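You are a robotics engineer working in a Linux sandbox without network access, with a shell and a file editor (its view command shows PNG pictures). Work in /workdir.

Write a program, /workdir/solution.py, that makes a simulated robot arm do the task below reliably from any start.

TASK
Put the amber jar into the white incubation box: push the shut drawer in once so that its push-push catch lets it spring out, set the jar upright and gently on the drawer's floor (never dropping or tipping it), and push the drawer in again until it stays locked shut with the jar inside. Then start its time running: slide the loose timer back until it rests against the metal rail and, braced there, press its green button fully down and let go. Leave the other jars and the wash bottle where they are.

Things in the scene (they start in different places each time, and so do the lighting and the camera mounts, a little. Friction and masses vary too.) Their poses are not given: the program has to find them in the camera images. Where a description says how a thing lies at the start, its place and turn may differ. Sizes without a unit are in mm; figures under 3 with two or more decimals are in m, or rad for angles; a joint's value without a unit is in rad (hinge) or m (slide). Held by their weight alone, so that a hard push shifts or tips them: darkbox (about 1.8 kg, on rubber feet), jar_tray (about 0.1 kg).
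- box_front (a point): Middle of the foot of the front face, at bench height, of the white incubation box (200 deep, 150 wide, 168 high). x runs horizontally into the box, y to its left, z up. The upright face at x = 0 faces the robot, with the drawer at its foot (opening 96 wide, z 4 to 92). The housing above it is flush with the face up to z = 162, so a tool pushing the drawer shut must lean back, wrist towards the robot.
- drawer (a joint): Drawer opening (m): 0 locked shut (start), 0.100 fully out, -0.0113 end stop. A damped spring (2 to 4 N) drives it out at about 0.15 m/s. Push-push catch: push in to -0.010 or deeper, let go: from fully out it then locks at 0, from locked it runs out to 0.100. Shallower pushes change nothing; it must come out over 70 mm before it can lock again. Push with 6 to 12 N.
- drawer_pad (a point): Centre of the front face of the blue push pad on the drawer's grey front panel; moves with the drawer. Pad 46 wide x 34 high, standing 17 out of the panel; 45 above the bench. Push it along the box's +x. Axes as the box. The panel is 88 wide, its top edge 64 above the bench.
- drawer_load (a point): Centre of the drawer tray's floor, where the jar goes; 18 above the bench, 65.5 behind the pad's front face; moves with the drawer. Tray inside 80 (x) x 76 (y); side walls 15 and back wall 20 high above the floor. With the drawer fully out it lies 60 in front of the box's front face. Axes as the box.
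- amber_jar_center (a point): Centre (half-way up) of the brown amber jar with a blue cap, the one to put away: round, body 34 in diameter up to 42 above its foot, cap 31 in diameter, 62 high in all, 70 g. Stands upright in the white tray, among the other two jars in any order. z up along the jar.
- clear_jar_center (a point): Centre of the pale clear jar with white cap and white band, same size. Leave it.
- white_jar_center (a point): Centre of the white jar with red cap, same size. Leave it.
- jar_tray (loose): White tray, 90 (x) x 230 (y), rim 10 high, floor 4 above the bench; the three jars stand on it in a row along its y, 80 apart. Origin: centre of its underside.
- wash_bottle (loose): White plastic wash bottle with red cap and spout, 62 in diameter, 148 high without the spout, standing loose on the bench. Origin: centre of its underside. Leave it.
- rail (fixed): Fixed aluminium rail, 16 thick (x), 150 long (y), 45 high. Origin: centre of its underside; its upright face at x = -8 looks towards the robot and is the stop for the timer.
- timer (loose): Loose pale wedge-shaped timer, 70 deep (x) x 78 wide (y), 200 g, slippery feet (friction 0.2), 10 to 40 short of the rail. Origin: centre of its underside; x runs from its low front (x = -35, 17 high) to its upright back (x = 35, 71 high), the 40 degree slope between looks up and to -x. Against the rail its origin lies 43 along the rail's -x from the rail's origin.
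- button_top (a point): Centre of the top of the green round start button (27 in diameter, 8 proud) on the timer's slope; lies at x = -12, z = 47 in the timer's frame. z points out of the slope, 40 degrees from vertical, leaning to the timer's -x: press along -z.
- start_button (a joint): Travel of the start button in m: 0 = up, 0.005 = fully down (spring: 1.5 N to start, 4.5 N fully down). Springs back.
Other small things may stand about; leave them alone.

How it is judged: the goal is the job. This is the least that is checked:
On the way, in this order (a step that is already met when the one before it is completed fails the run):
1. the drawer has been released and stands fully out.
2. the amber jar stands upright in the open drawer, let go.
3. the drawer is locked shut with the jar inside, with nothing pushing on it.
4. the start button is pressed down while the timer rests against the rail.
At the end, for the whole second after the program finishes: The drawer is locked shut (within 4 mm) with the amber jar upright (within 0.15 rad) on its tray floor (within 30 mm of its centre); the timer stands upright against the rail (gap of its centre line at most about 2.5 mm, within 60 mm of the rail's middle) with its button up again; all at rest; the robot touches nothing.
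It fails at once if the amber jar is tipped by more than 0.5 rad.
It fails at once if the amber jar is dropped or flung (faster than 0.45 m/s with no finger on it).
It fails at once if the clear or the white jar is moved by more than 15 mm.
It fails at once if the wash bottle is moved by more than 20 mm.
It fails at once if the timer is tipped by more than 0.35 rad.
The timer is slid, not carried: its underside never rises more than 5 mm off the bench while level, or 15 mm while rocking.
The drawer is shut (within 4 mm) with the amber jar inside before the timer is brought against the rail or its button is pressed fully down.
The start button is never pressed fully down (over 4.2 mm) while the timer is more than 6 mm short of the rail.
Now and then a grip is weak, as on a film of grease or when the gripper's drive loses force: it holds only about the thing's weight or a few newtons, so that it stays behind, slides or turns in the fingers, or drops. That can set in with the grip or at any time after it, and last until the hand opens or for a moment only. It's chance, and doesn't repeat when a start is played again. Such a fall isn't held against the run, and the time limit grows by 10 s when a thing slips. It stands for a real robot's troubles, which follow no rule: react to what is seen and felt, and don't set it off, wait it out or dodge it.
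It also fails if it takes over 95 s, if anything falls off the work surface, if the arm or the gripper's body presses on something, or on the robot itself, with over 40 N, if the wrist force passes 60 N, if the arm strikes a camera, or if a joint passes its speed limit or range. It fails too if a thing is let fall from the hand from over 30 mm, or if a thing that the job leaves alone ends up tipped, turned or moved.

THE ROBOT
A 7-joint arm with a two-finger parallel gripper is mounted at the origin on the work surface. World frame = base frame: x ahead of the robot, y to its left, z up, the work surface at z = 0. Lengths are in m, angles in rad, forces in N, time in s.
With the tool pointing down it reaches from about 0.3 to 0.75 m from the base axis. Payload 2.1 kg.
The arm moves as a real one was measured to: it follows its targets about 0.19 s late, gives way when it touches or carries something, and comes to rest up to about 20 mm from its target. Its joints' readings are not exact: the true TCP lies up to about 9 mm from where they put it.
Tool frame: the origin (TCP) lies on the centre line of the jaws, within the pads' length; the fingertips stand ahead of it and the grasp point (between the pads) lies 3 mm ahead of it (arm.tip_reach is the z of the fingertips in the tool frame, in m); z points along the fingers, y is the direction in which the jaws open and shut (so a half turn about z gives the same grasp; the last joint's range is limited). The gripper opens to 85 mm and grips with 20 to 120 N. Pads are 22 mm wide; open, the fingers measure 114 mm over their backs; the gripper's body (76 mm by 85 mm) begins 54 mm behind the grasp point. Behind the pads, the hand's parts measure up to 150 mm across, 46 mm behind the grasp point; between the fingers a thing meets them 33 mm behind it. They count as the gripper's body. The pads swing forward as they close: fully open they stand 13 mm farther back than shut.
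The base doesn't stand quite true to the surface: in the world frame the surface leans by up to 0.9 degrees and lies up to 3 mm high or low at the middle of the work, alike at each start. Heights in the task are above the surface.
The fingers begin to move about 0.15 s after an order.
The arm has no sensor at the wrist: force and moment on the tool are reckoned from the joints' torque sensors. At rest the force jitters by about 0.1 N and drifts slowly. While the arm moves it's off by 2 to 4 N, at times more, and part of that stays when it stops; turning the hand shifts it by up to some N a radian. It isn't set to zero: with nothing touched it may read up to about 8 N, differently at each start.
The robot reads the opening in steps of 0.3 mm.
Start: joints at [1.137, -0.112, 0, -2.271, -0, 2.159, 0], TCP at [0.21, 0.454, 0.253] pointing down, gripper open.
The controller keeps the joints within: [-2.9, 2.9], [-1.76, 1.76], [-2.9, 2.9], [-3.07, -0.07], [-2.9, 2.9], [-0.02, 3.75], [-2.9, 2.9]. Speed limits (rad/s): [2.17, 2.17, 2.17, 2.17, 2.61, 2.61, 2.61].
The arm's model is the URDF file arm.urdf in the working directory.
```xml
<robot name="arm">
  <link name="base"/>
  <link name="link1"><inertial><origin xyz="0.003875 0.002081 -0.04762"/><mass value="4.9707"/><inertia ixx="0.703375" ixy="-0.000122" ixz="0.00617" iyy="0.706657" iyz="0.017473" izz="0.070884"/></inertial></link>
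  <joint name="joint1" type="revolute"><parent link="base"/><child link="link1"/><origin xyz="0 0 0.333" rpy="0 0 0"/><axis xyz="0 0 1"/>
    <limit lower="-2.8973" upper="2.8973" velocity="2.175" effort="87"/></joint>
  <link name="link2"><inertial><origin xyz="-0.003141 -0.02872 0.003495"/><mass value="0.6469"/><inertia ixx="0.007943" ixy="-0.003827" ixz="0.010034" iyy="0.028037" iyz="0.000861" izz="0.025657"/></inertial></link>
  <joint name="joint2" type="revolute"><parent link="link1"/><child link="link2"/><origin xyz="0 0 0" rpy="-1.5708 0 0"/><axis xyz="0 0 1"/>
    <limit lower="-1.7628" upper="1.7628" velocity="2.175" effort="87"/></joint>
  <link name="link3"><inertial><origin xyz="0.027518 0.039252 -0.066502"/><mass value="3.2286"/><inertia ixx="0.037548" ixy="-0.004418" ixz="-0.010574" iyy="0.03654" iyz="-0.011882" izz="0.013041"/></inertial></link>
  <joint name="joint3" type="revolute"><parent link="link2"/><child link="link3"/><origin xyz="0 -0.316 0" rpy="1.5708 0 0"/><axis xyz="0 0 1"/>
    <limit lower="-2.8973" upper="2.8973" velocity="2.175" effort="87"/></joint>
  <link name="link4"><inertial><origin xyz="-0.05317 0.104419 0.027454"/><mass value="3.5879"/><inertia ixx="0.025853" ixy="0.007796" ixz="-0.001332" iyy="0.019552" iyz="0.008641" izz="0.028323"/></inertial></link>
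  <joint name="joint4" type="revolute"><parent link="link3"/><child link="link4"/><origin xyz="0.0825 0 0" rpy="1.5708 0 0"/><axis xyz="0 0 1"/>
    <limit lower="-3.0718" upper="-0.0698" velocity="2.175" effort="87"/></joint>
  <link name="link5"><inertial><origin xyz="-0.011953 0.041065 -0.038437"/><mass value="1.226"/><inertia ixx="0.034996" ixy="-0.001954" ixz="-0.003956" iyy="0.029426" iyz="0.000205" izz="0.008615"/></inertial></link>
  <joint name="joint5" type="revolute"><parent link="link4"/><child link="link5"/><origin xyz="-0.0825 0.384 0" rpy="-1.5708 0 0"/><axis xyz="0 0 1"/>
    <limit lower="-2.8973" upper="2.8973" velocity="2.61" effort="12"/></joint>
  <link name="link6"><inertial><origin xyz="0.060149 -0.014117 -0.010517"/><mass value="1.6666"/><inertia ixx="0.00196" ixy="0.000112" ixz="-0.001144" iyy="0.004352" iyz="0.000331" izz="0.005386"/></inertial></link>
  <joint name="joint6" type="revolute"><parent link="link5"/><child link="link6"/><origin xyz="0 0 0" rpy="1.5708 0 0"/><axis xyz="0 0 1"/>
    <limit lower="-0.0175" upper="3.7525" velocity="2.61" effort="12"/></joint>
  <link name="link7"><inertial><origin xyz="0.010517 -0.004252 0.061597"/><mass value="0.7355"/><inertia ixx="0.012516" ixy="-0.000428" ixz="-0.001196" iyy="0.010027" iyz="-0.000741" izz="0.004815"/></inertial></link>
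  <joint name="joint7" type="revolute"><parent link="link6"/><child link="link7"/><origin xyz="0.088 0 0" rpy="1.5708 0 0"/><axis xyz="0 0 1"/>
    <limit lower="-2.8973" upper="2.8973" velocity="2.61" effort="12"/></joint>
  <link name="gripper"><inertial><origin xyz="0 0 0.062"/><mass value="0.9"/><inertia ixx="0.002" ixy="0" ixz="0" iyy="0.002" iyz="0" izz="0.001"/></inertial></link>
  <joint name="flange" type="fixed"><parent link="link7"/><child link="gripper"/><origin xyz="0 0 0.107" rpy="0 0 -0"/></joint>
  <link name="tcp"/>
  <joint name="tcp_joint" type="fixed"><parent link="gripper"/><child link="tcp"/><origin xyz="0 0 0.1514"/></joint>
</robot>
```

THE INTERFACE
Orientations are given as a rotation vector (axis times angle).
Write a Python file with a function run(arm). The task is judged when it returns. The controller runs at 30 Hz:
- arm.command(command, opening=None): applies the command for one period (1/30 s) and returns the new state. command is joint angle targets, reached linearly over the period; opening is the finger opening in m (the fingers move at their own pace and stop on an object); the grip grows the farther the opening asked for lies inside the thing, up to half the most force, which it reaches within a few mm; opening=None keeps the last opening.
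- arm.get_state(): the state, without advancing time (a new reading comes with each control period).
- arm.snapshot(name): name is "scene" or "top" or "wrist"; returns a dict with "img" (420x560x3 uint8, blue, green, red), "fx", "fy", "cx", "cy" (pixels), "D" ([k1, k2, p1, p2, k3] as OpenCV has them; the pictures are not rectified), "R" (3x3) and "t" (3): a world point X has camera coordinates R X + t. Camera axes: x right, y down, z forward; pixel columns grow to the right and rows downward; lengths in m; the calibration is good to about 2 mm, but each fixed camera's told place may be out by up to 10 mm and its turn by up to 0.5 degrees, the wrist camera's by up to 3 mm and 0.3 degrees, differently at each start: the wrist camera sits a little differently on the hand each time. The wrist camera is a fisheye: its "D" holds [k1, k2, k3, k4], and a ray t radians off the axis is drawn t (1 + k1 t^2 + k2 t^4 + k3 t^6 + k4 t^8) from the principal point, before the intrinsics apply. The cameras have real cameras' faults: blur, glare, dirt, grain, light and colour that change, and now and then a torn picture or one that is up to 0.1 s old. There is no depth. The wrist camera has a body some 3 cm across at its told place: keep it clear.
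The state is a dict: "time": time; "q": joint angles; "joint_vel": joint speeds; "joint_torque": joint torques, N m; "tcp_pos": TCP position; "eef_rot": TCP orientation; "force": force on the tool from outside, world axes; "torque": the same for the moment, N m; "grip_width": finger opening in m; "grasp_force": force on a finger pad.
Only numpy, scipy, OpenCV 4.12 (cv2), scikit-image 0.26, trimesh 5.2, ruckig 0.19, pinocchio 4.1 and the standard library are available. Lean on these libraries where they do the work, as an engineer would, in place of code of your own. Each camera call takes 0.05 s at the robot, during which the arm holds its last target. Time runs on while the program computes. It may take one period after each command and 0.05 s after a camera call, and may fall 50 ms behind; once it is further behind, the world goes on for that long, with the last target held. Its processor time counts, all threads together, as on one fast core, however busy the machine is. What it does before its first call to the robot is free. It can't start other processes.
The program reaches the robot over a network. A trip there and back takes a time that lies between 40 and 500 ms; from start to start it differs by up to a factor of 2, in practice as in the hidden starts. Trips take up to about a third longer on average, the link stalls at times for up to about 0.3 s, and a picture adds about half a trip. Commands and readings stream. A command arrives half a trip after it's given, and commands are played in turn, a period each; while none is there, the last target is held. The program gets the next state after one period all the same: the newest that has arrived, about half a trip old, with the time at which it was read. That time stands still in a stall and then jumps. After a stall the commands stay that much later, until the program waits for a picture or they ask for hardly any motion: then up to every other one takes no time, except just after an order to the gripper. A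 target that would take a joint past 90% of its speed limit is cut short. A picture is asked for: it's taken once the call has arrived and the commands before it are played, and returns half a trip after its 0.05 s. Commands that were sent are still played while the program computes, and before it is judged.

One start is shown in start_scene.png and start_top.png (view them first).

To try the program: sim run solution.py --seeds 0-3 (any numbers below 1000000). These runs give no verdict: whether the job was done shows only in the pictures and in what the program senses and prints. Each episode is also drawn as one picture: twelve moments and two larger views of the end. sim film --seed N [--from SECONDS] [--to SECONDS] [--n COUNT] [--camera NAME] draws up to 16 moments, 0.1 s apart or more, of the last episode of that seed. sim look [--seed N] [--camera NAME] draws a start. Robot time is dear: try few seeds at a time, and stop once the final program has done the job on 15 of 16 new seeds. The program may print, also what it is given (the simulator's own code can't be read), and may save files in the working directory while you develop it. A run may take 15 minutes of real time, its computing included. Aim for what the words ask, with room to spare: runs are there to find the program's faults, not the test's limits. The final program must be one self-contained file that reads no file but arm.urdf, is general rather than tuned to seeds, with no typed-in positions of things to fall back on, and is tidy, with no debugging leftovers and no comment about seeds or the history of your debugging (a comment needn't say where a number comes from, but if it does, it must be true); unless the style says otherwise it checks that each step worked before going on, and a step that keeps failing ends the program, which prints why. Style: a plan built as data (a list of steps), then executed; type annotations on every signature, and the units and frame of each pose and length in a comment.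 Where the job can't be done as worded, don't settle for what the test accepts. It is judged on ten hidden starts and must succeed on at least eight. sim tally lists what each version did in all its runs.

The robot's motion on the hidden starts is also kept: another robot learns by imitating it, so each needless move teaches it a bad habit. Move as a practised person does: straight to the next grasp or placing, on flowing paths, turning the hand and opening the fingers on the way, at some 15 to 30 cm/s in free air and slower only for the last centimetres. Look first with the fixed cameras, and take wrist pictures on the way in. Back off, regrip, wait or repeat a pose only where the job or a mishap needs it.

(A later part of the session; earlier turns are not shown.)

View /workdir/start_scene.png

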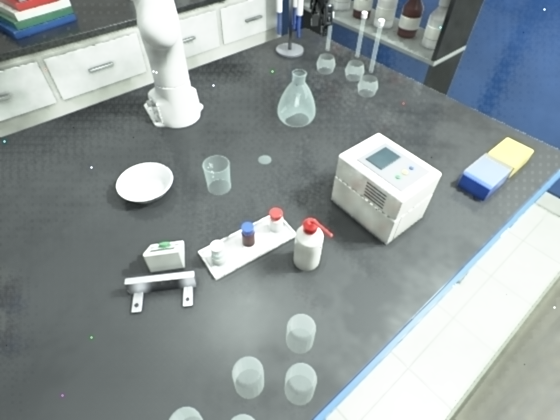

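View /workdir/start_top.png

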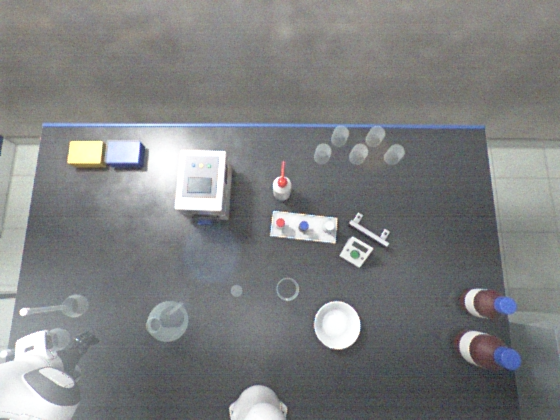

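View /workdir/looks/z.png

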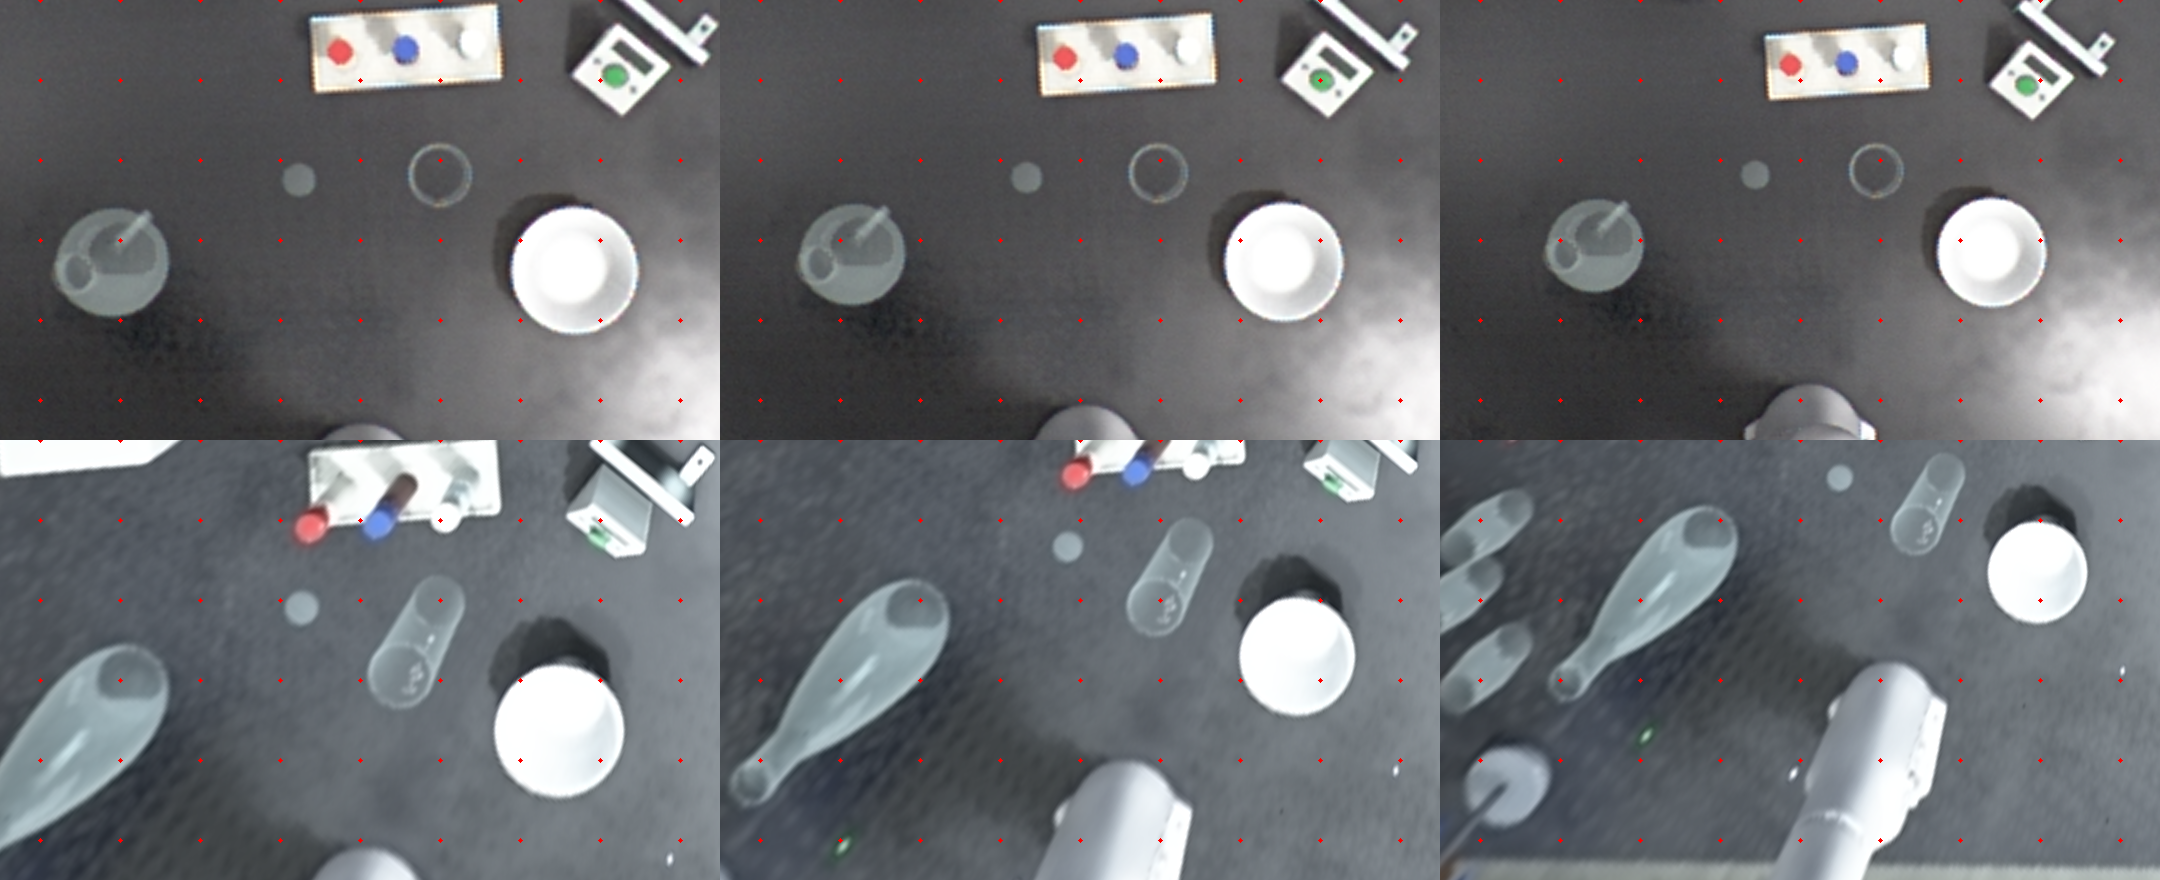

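```bash
cd /workdir; echo "[('flask',np.array([.29,.29,0]),.022,.178),('flask',np.array([.29,.29,0]),.068,.09),('beaker',np.array([.385,-.1,0]),.037,.082),('bowl',np.array([.265,-.26,0]),.078,.065)]" > dev/cl.txt; for i in 1 2 3 4; do OMP_NUM_THREADS=1 python3 dev/geo.py $i & done; wait; sed -n '/^# -* the job/,$p' solution.py; awk 'length>100' solution.py
```

```text
{('release the d', 'box'): 14, ('grip the jar', 'jars'): 17, ('grip the jar', 'timer'): 23, ('grip the jar', 'beaker'): 43, ('carry the jar', 'box'): 24, ('carry the jar', 'jars'): 23, ('carry the jar', 'panel'): 17, ('carry the jar', 'timer'): 24, ('carry the jar', 'beaker'): 43, ('let the jar g', 'box'): 24, ('lock the draw', 'box'): 16, ('lock the draw', 'flask'): 30, ('lock the draw', 'beaker'): 40, ('slide the tim', 'jars'): 16, ('slide the tim', 'beaker'): 34, ('slide the tim', 'bowl'): 8, ('press the sta', 'jars'): 22, ('press the sta', 'beaker'): 45, ('press the sta', 'bowl'): 46, ('let the butto', 'beaker'): 58}
[-0.7314 -0.3626 -0.0155 -2.9199 -0.0098  2.1637 -0.8644] [ 1.1299  0.6917  0.0167 -1.6359  0.0056  3.4289  0.6749] [0.6119 1.1697 0.1576 1.2622 0.1014 1.3175 0.939 ]
{('release the d', 'box'): 14, ('release the d', 'beaker'): 59, ('grip the jar', 'box'): 17, ('grip the jar', 'jars'): 17, ('grip the jar', 'timer'): 20, ('grip the jar', 'beaker'): 34, ('carry the jar', 'box'): 16, ('carry the jar', 'jars'): 24, ('carry the jar', 'panel'): 16, ('carry the jar', 'timer'): 20, ('carry the jar', 'beaker'): 34, ('let the jar g', 'box'): 24, ('lock the draw', 'box'): 16, ('lock the draw', 'flask'): 42, ('lock the draw', 'beaker'): 38, ('slide the tim', 'beaker'): 47, ('slide the tim', 'bowl'): 22, ('press the sta', 'bowl'): 48}
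[-0.7587 -0.3785 -0.0155 -2.9291 -0.0098  2.1638 -1.0252] [ 1.1301  0.6822  0.0167 -1.6481  0.0049  3.4126  0.677 ] [0.6074 1.1835 0.1571 1.2646 0.1006 1.3842 1.6014]
{('release the d', 'box'): 15, ('release the d', 'beaker'): 58, ('grip the jar', 'jars'): 17, ('grip the jar', 'timer'): 23, ('grip the jar', 'beaker'): 36, ('carry the jar', 'box'): 24, ('carry the jar', 'jars'): 24, ('carry the jar', 'panel'): 17, ('carry the jar', 'timer'): 23, ('carry the jar', 'beaker'): 36, ('let the jar g', 'box'): 24, ('lock the draw', 'box'): 16, ('lock the draw', 'flask'): 38, ('lock the draw', 'beaker'): 43, ('slide the tim', 'jars'): 10, ('slide the tim', 'beaker'): 49, ('slide the tim', 'bowl'): 30, ('press the sta', 'bowl'): 46}
[-0.7286 -0.351  -0.0154 -2.8944 -0.0098  2.1639 -0.799 ] [ 1.1299  0.6473  0.0165 -1.6929  0.0051  3.4142  0.6404] [0.6002 1.1643 0.1577 1.2507 0.1016 1.2852 0.9731]
{('release the d', 'box'): 14, ('release the d', 'beaker'): 57, ('grip the jar', 'jars'): 17, ('grip the jar', 'beaker'): 36, ('carry the jar', 'box'): 24, ('carry the jar', 'jars'): 24, ('carry the jar', 'panel'): 17, ('carry the jar', 'beaker'): 36, ('let the jar g', 'box'): 24, ('lock the draw', 'box'): 15, ('lock the draw', 'flask'): 31, ('lock the draw', 'beaker'): 42, ('slide the tim', 'jars'): 23, ('slide the tim', 'beaker'): 43, ('slide the tim', 'bowl'): 28, ('press the sta', 'bowl'): 48}
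[-0.7222 -0.3837 -0.0158 -2.9095 -0.0097  2.1638 -0.8349] [ 1.13    0.6924  0.0166 -1.6308  0.0052  3.4061  0.6781] [0.631  1.202  0.1583 1.2221 0.1021 1.3463 1.0714]
# ---------------------------------------------------------------- the job

LEAN = 0.42                     # rad, for pushing the drawer and the timer
GRIP_HEIGHT = 0.044             # m, TCP above the jar's foot
HOVER = 0.075                   # m, TCP above the grasp while the jar is sighted
CLEARANCE = 0.016               # m, wanted between the hand and what it passes
DRAWER_FORCE, BUTTON_FORCE = 6.4, 7.0       # N
WEAK_GRIP = 8.0                             # N on a pad
UP = np.array([0.0, 0.0, 1.0])
WRIST_REACH = (0.035, 0.035, 0.012, 0.0)    # m, rad: how far off a fixed camera's pose may be


@dataclass
class Job:
    """What is known so far. Poses and points are in the world frame."""
    hand: Hand
    box: Pose = field(init=False)
    box_from_top: Pose = field(init=False)      # by the top camera's own calibration
    jar: Pose = field(init=False)               # origin at its foot
    other_jars: Array = field(init=False)
    bottle: Array = field(init=False)
    timer: Pose = field(init=False)
    rail: Pose = field(init=False)
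    drawer_out: bool = False
    tray_sighted: bool = False


def room(job: Job, pose: HandPose) -> float:
    """Level distance (m) from the upright hand to the box and the wash bottle."""
    knuckles = block([-0.018, 0.018], [-0.075, -0.055, 0.055, 0.075], [0.0])    # m, tool frame
    camera = drum(0.02, [0.0]) - (0.065, 0.0, 0.0)
    hand = to_world(pose[[0, 1, 2, 4]], np.vstack([knuckles, drum(0.042, [0.0]), camera]))
    beyond_box = np.abs(to_local(job.box, hand)[:, :2] - (0.1, 0.0)) - (0.1, 0.075)
    to_bottle = np.linalg.norm((hand - job.bottle)[:, :2], axis=1) - BOTTLE_RADIUS
    return min(beyond_box.max(axis=1).min(), to_bottle.min())


def grasp_pose(job: Job, liked_yaw: float) -> HandPose:
    """The upright grasp on the jar with room all round that is nearest to the liked yaw."""
    fingers = block([-0.012, 0.0, 0.012], [-0.048, 0.048], [0.0])   # m, tool frame: their backs

    def merit(pose: HandPose) -> float:
        backs = to_world(pose[[0, 1, 2, 4]], fingers)
        to_jars = np.linalg.norm((backs[:, None] - job.other_jars)[..., :2], axis=2) - JAR_RADIUS
        return min(room(job, pose), to_jars.min(), CLEARANCE) - 0.005 * abs(pose[4] - liked_yaw)

    return max((np.r_[job.jar[:3] + GRIP_HEIGHT * UP, 0.0, liked_yaw + extra]
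                for extra in np.linspace(-1.5, 1.5, 21)), key=merit)


def detour(job: Job, start: HandPose, end: HandPose) -> HandPose:
    """The middle control point that bends a path just enough to pass the box and the bottle."""
    inward = turn(job.box[3])[:, 0]
    outer, inner = sorted((start, end), key=lambda pose: inward @ pose[:3])
    options = []
    for bend in np.arange(0.0, 0.25, 0.04):
        middle = moved(outer + (inner - outer) * (0.5 + 2.5 * bend), -bend * inward)
        least = min(room(job, pose) for pose in bezier([start, start, middle, end, end], 13)[2:-2])
        if least >= CLEARANCE:
            return middle
        options.append((least - 0.02 * bend, middle))
    return max(options, key=lambda option: option[0])[1]


def at_pad(job: Job, opening: float, lift: float = 0.0, lean: float = LEAN) -> HandPose:
    """The fingertips where the pad is at a drawer opening, or `lift` m above."""
    point = to_world(job.box, PAD_FACE + (-opening, 0.0, lift))
    return job.hand.touching(point, turn(job.box[3])[:, 0], lean)


def into_slope(timer: Pose) -> Array:
    """The direction, in the world frame, in which the button is pressed."""
    return -turn(timer[3]) @ SLOPE_AXES[:, 2]


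def over_timer(job: Job) -> HandPose:
    """Where the wrist camera has the whole timer in view."""
    return job.hand.touching(to_world(job.timer, (-0.04, 0.0, 0.115)), into_slope(job.rail), LEAN)


def survey(job: Job) -> None:
    """Find everything, to a centimetre or so, with the fixed cameras."""
    pictures = [job.hand.look(camera) for camera in ("top", "scene")]
    views = [PlanView(picture) for picture in pictures]
    boxes = find("box", BOX_LID, views, np.arange(-0.6, 0.81, 0.05))
    trays = find("tray", TRAY, views, np.arange(-0.7, 0.71, 0.05))
    rails = find("rail", RAIL, views, np.arange(-1.2, 0.61, 0.06))
    job.box, job.box_from_top = np.mean(boxes, axis=0), boxes[0]

    slots = [to_world(tray, JAR_SLOTS) for tray in trays]
    blue = sum(picture.contrast(feet + 0.057 * UP, BLUE) for picture, feet in zip(pictures, slots))
    *others, amber = np.argsort(blue)
    if blue[amber] < blue[others[-1]] + 15:
        raise StepFailed("no jar in the tray shows a blue cap")
    feet = np.mean(slots, axis=0)
    job.jar, job.other_jars = np.r_[feet[amber], 0.0], feet[others]

    red_caps = [cv2.blur(view.plane(0.138, RED), (7, 7))[None] for view in views]
    bottles, _ = agreed_peak([caps / caps.max() for caps in red_caps], np.zeros(1))
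    job.bottle = np.mean(bottles, axis=0)[:3]

    # The gap between timer and rail is measured in one picture, so its calibration cancels.
    sightings = []
    for picture, guess in zip(pictures, rails):
        rail, _ = picture.fit(RAIL, guess, (0.005, 0.005, 0.0, 0.07))
        timer, match = picture.fit(TIMER, shifted(rail, (TIMER_HOME - 0.025, 0.0, 0.0)),
                                   (0.025, 0.04, 0.0, 0.21))
        sightings.append((match, rail, timer))
        if match >= 0.7:
            break
    match, rail, timer = max(sightings, key=lambda sighting: sighting[0])
    if match < 0.25:
        raise StepFailed("the fixed cameras do not show the timer")
    correction = np.r_[(np.mean(rails, axis=0) - rail)[:3], 0.0]
    job.rail, job.timer = rail + correction, timer + correction


def sight_box(job: Job) -> None:
    """Go in front of the box and measure it, and the drawer's state, with the wrist camera."""
    hand = job.hand
    view = at_pad(job, 0.058, lift=0.105)
    on_the_way = detour(job, hand.pose, view)
    on_the_way[2] = max(hand.pose[2], view[2])
    hand.move(Leg([on_the_way, view], FAST, opening=WIDE))
    picture = hand.look("wrist")
    shut = picture.fit(box_with_drawer(0.0), job.box, WRIST_REACH)
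    out = picture.fit(box_with_drawer(DRAWER_OUT), job.box, (0.012, 0.012, 0.005, 0.0))
    box, match = max(shut, out, key=lambda sighting: sighting[1])
    if match < 0.3:
        raise StepFailed("the wrist camera does not show the box's front")
    for pose in (job.jar, job.timer, job.rail):     # the bench's height is now better known
        pose[2] += box[2] - job.box[2]
    job.box, job.drawer_out = box, out[1] > shut[1]


def on_pad(job: Job, force: float) -> Array:
    """A push of `force` N into the box, in world axes, slanted down so that its feet hold."""
    return force * turn(job.box[3]) @ (1.0, 0.0, -0.5)


def push_to_stop(job: Job, *approach: Leg) -> None:
    """After the approach, push the drawer gently to its end stop."""
    hand, inward = job.hand, turn(job.box[3])[:, 0]
    hand.move(*approach, Leg([at_pad(job, DRAWER_CATCH)], 0.03, on_pad(job, DRAWER_FORCE)))
    # A box on slick feet yields before the force is reached, so the cameras have the last word.
    if hand.bear(inward, least=6.0, reach=0.006):
        beyond = inward @ (hand.state["tcp_pos"] - at_pad(job, DRAWER_STOP)[:3])
        job.box = shifted(job.box, (beyond, 0.0, 0.0))


def drawer_runs_out(job: Job, *retreat: Leg) -> bool:
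    """Retreat from the end stop: is the drawer felt to follow past its catch, or seen out?"""
    hand, inward, stop = job.hand, turn(job.box[3])[:, 0], job.hand.state["tcp_pos"]
    hand.move(*retreat)
    pressed = [state["grasp_force"] > 0.1 for state in hand.trace
               if inward @ (stop - state["tcp_pos"]) > 0.004 - DRAWER_STOP]
    if any(pressed):
        return True
    ends = PAD.mean(axis=0) + block([-DRAWER_OUT, 0.0], [0.0], [0.008])
    at_out, at_shut = hand.look("top").contrast(to_world(job.box_from_top, ends), BLUE)
    return at_out > max(15.0, at_shut)


def release_drawer(job: Job) -> None:
    """Push the drawer in, and let it run out while the hand goes on to the jar."""
    hover = raised(grasp_pose(job, job.box[3]), HOVER)
    if job.drawer_out:
        job.hand.move(Leg([detour(job, job.hand.pose, hover), hover], FAST, opening=ROUND_JAR))
        return
    clear = at_pad(job, 0.065, lift=0.04, lean=0.33)
    away = Leg([at_pad(job, 0.085, lift=0.075, lean=0.25), raised(detour(job, clear, hover), 0.02),
                hover], FAST, opening=ROUND_JAR)
    push_to_stop(job, Leg([at_pad(job, 0.05), at_pad(job, 0.011)], STEADY, opening=SHUT),
                 Leg([at_pad(job, 0.0)], SLOW, on_pad(job, 2.0)))
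    job.drawer_out = drawer_runs_out(job, Leg([at_pad(job, 0.01)], 0.11),
                                     Leg([at_pad(job, 0.045), clear], FAST), away)
    if not job.drawer_out:
        raise StepFailed("the drawer did not come out")


def sight_jar(job: Job) -> None:
    """Measure the upright jar with the wrist camera: where it should be, or at a blue spot."""
    picture = job.hand.look("wrist")
    _, _, stats, centres = cv2.connectedComponentsWithStats(picture.blue)
    cap_plane = picture.projection @ [(1, 0, 0), (0, 1, 0), (0, 0, job.jar[2] + 0.058), (0, 0, 1)]
    spots = [cv2.perspectiveTransform(centre[None, None], np.linalg.inv(cap_plane)).ravel()
             for centre in centres[1:][stats[1:, cv2.CC_STAT_AREA] > 300]]
    spots.sort(key=lambda spot: np.linalg.norm(spot - job.jar[:2]))
    for place in (job.jar[:2], *spots[:3]):
        jar, match = picture.fit(JAR, np.r_[place, job.jar[2:]], (0.035, 0.035, 0.008, 0.0))
        if match >= (0.35 if picture.blue_share(to_world(jar, CAP_TOP)) > 0.3 else 0.55):
            if not job.tray_sighted:    # the fixed cameras are off by as much for its neighbours
                correction = (jar - job.jar)[:3]
                job.other_jars, job.bottle = job.other_jars + correction, job.bottle + correction
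            job.jar, job.tray_sighted = jar, True
            return
    raise StepFailed("the wrist camera does not show the amber jar standing upright")


def grip_jar(job: Job) -> None:
    hand = job.hand
    grasp = grasp_pose(job, hand.pose[4])
    if room(job, grasp) < 0.003:
        raise StepFailed("there is no room for the hand round the jar")
    hand.move(Leg([raised(grasp, 0.065), raised(grasp, 0.045)], STEADY, opening=ROUND_JAR),
              Leg([grasp], STEADY), Leg([grasp], STEADY, opening=NEAR_JAR))
    hand.grip()
    if abs(hand.state["grip_width"] - 2 * JAR_RADIUS) > 0.004:
        raise StepFailed("the fingers did not close on the jar")


def setting_down(pose: HandPose) -> list[Leg]:
    """The legs that lower the held jar from above and rest it on what is under it."""
    return [Leg([raised(pose, 0.012)], STEADY), Leg([pose], SLOW),
            Leg([raised(pose, -0.001)], SLOW / 8, -2.8 * UP)]


def carry_jar(job: Job) -> None:
    """Lift the jar over its neighbours and lower it until the drawer's floor bears it."""
    hand, grasp, width = job.hand, job.hand.pose, job.hand.state["grip_width"]
    down = np.r_[to_world(job.box, LOAD_POINT) + GRIP_HEIGHT * UP, 0.0, job.box[3]]
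    start, end = raised(grasp, 0.07), raised(down, 0.055)
    arch = [raised(pose, 0.03) for pose in (start, detour(job, start, end), end)]

    def slipping() -> bool:
        """The fingers close further, on the cap or on nothing, or go slack as the lift begins."""
        job.jar[:2] = hand.state["tcp_pos"][:2]
        lifting = np.linalg.norm(hand.state["tcp_pos"] - grasp[:3]) < 0.08
        return (hand.state["grip_width"] < width - 0.0012
                or lifting and hand.state["grasp_force"] < WEAK_GRIP)

    if not hand.move(Leg([start], STEADY), Leg([*arch, end], FAST), *setting_down(down),
                     alarm=slipping):
        save_jar(job, grasp, down)
    if not hand.bear(-UP, least=1.5, reach=0.035):
        raise StepFailed("the drawer's floor is not felt under the jar")


def save_jar(job: Job, grasp: HandPose, down: HandPose) -> None:
    """Rest a slipping jar at the nearer end of the carry; fail unless that is the drawer."""
    hand = job.hand

    def lost() -> bool:
        job.jar[:2] = hand.state["tcp_pos"][:2]
        return hand.state["grip_width"] < ON_JAR + 0.004

    hand.wait_still("tcp_pos", 0.003, least=6)
    if hand.state["grip_width"] > ON_JAR + 0.004:
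        nearer = min(grasp, down, key=lambda pose: np.linalg.norm(pose[:2] - hand.pose[:2]))
        way = np.linalg.norm(nearer[:2] - hand.pose[:2])
        hang = 0.028 if hand.state["grip_width"] < 0.0315 else 0.006    # m: by its cap, or its body
        over = raised(nearer, hang + min(0.012 + way, 0.055))
        across = [raised(detour(job, hand.pose, over), 0.04)] if way > 0.04 else []
        if hand.move(Leg([*across, over], STEADY), *setting_down(raised(nearer, hang)), alarm=lost):
            if nearer is down:
                return
            hand.bear(-UP, least=1.5, reach=hang)
    raise StepFailed("the jar slipped in the fingers")


def go_over_jar(job: Job) -> None:
    """Open the hand and go above where the jar was last felt."""
    hand = job.hand
    job.jar[2] = job.box[2] + LOAD_POINT[2] / 2     # it may be on the bench, tray or drawer
    view = np.r_[job.jar[:3] + (GRIP_HEIGHT + HOVER) * UP, 0.0, hand.pose[4]]
    hand.release()
    hand.move(Leg([raised(hand.pose, view[2] - hand.pose[2]), view], STEADY))


def let_jar_go(job: Job) -> None:
    """Open the fingers and see that the cap stays where an upright jar has it."""
    hand, load = job.hand, shifted(job.box, LOAD_POINT)
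    job.jar = load.copy()
    hand.release()
    if hand.look("wrist").blue_share(to_world(load, CAP_TOP)) < 0.3:
        go_over_jar(job)
        sight_jar(job)
        if np.linalg.norm(job.jar[:2] - load[:2]) > 0.02:
            raise StepFailed("the jar does not stand in the middle of the drawer")


def lock_drawer(job: Job) -> None:
    """Push the drawer home, and let it settle on its catch on the way to the timer."""
    hand, view = job.hand, over_timer(job)
    if not job.drawer_out:
        hand.move(Leg([view], FAST, opening=ASTRIDE_BUTTON))
        return
    over_jar = raised(hand.pose, max(0.0, job.box[2] + 0.108 - hand.pose[2]))
    over_pad = at_pad(job, DRAWER_OUT - 0.02, lift=0.055, lean=0.15)
    push_to_stop(
        job, Leg([over_jar], STEADY), Leg([raised(over_jar, 0.015), over_pad], STEADY, opening=SHUT),
        Leg([at_pad(job, DRAWER_OUT + 0.025, lift=0.05, lean=0.2),
             at_pad(job, DRAWER_OUT + 0.03, lean=0.28), at_pad(job, DRAWER_OUT + 0.013, lean=0.28)],
            STEADY),
        Leg([at_pad(job, DRAWER_OUT, lean=0.28)], SLOW),
        Leg([at_pad(job, DRAWER_OUT - 0.006, lean=0.28)], SLOW, on_pad(job, 2.5)),
        Leg([at_pad(job, 0.005)], 0.13, on_pad(job, 5.5)))
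    job.drawer_out = drawer_runs_out(
        job, Leg([at_pad(job, 0.003)], SLOW),
        Leg([at_pad(job, 0.03), at_pad(job, 0.05, lift=0.045)], FAST),
        Leg([at_pad(job, 0.075, lift=0.1), raised(view, 0.02), view], FAST, opening=ASTRIDE_BUTTON))
    if job.drawer_out:
        raise StepFailed("the drawer came out again")


def measured_timer(job: Job, reach: Sequence[float]) -> Pose:
    timer, match = job.hand.look("wrist").fit(TIMER, job.timer, reach)
    if match < 0.35:
        raise StepFailed("the wrist camera does not show the timer")
    return timer


def sight_timer(job: Job) -> None:
    """Measure the timer with the wrist camera; the rail keeps its place relative to it."""
    timer = measured_timer(job, WRIST_REACH)
    job.rail = job.rail + np.r_[(timer - job.timer)[:3], 0.0]
    job.timer = timer


def slide_timer(job: Job) -> None:
    """Push the slope with a fingertip on each side of the button, which also squares the timer."""
    hand = job.hand
    spot = on_slope((-0.012, 0.0, -0.002))      # m, timer frame; parted fingers are 2 mm shorter
    along, press = turn(job.rail[3])[:, 0], into_slope(job.rail)
    first = to_world(job.timer, spot)
    side = np.clip(to_local(job.rail, first)[1], -0.035, 0.035)
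    home = shifted(job.rail, (TIMER_HOME, side, 0.0))
    start, end = (hand.touching(point, press, LEAN) for point in (first, to_world(home, spot)))
    hand.move(Leg([moved(start, 0.01 * UP - 0.03 * along), moved(start, -0.012 * along)], STEADY,
                  opening=ASTRIDE_BUTTON),
              Leg([start], SLOW), Leg([end], 0.05),
              Leg([moved(end, 0.002 * along)], SLOW, 2.0 * press + 1.8 * along))
    braced = hand.bear(along, least=1.8, reach=0.012)
    beyond = along @ (hand.state["tcp_pos"] - end[:3])
    if not braced or abs(beyond) > 0.012:
        raise StepFailed("the rail is not felt behind the timer")
    job.timer = shifted(home, (beyond, 0.0, 0.0))


def press_button(job: Job) -> None:
    hand, press = job.hand, into_slope(job.timer)
    # The fingertips' edge goes just above the button's middle, so that their face lies over it.
    top = hand.touching(to_world(job.timer, on_slope((0.002, 0.0, BUTTON_PROUD))), press, LEAN)
    bottom = moved(top, BUTTON_TRAVEL * press)
    hand.move(Leg([moved(hand.pose, -0.012 * press)], STEADY),
              Leg([moved(hand.pose, -0.026 * press), moved(top, -0.022 * press),
                   moved(top, -0.008 * press)], 0.08, opening=SHUT),
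              Leg([top], SLOW), Leg([bottom], SLOW, BUTTON_FORCE * press))
    if not hand.bear(press, least=5.8, reach=0.01):
        raise StepFailed("the button is not felt to reach its stop")


def back_off(job: Job) -> None:
    """Draw the fingers back along their own length, clear of what they touch."""
    hand = job.hand
    fingers = pin.exp3(hand.state["eef_rot"])[:, 2]
    hand.move(Leg([moved(hand.pose, -0.012 * fingers)], STEADY),
              Leg([moved(hand.pose, -0.07 * fingers)], STEADY))


def let_button_go(job: Job) -> None:
    back_off(job)
    timer, match = job.hand.look("wrist").fit(TIMER, job.timer, (0.015, 0.015, 0.005, 0.14))
    gap = TIMER_HOME - to_local(job.rail, timer[:3])[0]
    if match >= 0.5 and (gap > 0.007 or abs(timer[3] - job.rail[3]) > 0.1):
        raise StepFailed("the timer has come off the rail")


# ---------------------------------------------------------------- making ready for another try

def stay(job: Job) -> None:
    """Nothing has to be undone."""


def change_view(job: Job) -> None:
    """Rise a little, which widens the wrist camera's view and shifts any glare."""
    job.hand.move(Leg([raised(job.hand.pose, 0.03)], STEADY))


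def sight_timer_again(job: Job) -> None:
    hand = job.hand
    hand.move(Leg([raised(hand.pose, 0.03), over_timer(job)], STEADY, opening=ASTRIDE_BUTTON))
    job.timer = measured_timer(job, (0.04, 0.025, 0.005, 0.28))


# ---------------------------------------------------------------- the plan

class Step(NamedTuple):
    name: str
    act: Callable[[Job], None]              # raises StepFailed if its check does not hold
    recover: Callable[[Job], None] = stay   # makes ready for another try
    back: int = 0                           # how many steps earlier that try begins


PLAN = [
    Step("find the things", survey),
    Step("sight the box", sight_box),
    Step("release the drawer", release_drawer, back=1),
    Step("sight the jar", sight_jar, change_view),
    Step("grip the jar", grip_jar, go_over_jar, back=1),
    Step("carry the jar into the drawer", carry_jar, go_over_jar, back=2),
    Step("let the jar go", let_jar_go, go_over_jar, back=3),
    Step("lock the drawer", lock_drawer, sight_box),
    Step("sight the timer", sight_timer, change_view),
    Step("slide the timer to the rail", slide_timer, sight_timer_again),
    Step("press the start button", press_button, sight_timer_again, back=1),
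    Step("let the button go", let_button_go, sight_timer_again, back=2),
]
TRIES = 4


def run(arm: Any) -> None:
    job = Job(Hand(arm))
    failures = [0] * len(PLAN)
    index, make_ready = 0, stay
    while index < len(PLAN):
        step = PLAN[index]
        try:
            make_ready(job)
            step.act(job)
            index, make_ready = index + 1, stay
        except StepFailed as why:
            failures[index] += 1
            print(f"Could not {step.name} (try {failures[index]}): {why}.")
            if failures[index] == TRIES:
                print("Giving up.")
                return
            index, make_ready = index - step.back, step.recover
    print("Done: the jar is locked in the box and the timer is started.")
        """The pose with the shut fingertips' front edge on `point`, square to `direction` (world)."""
        job, Leg([over_jar], STEADY), Leg([raised(over_jar, 0.015), over_pad], STEADY, opening=SHUT),
```

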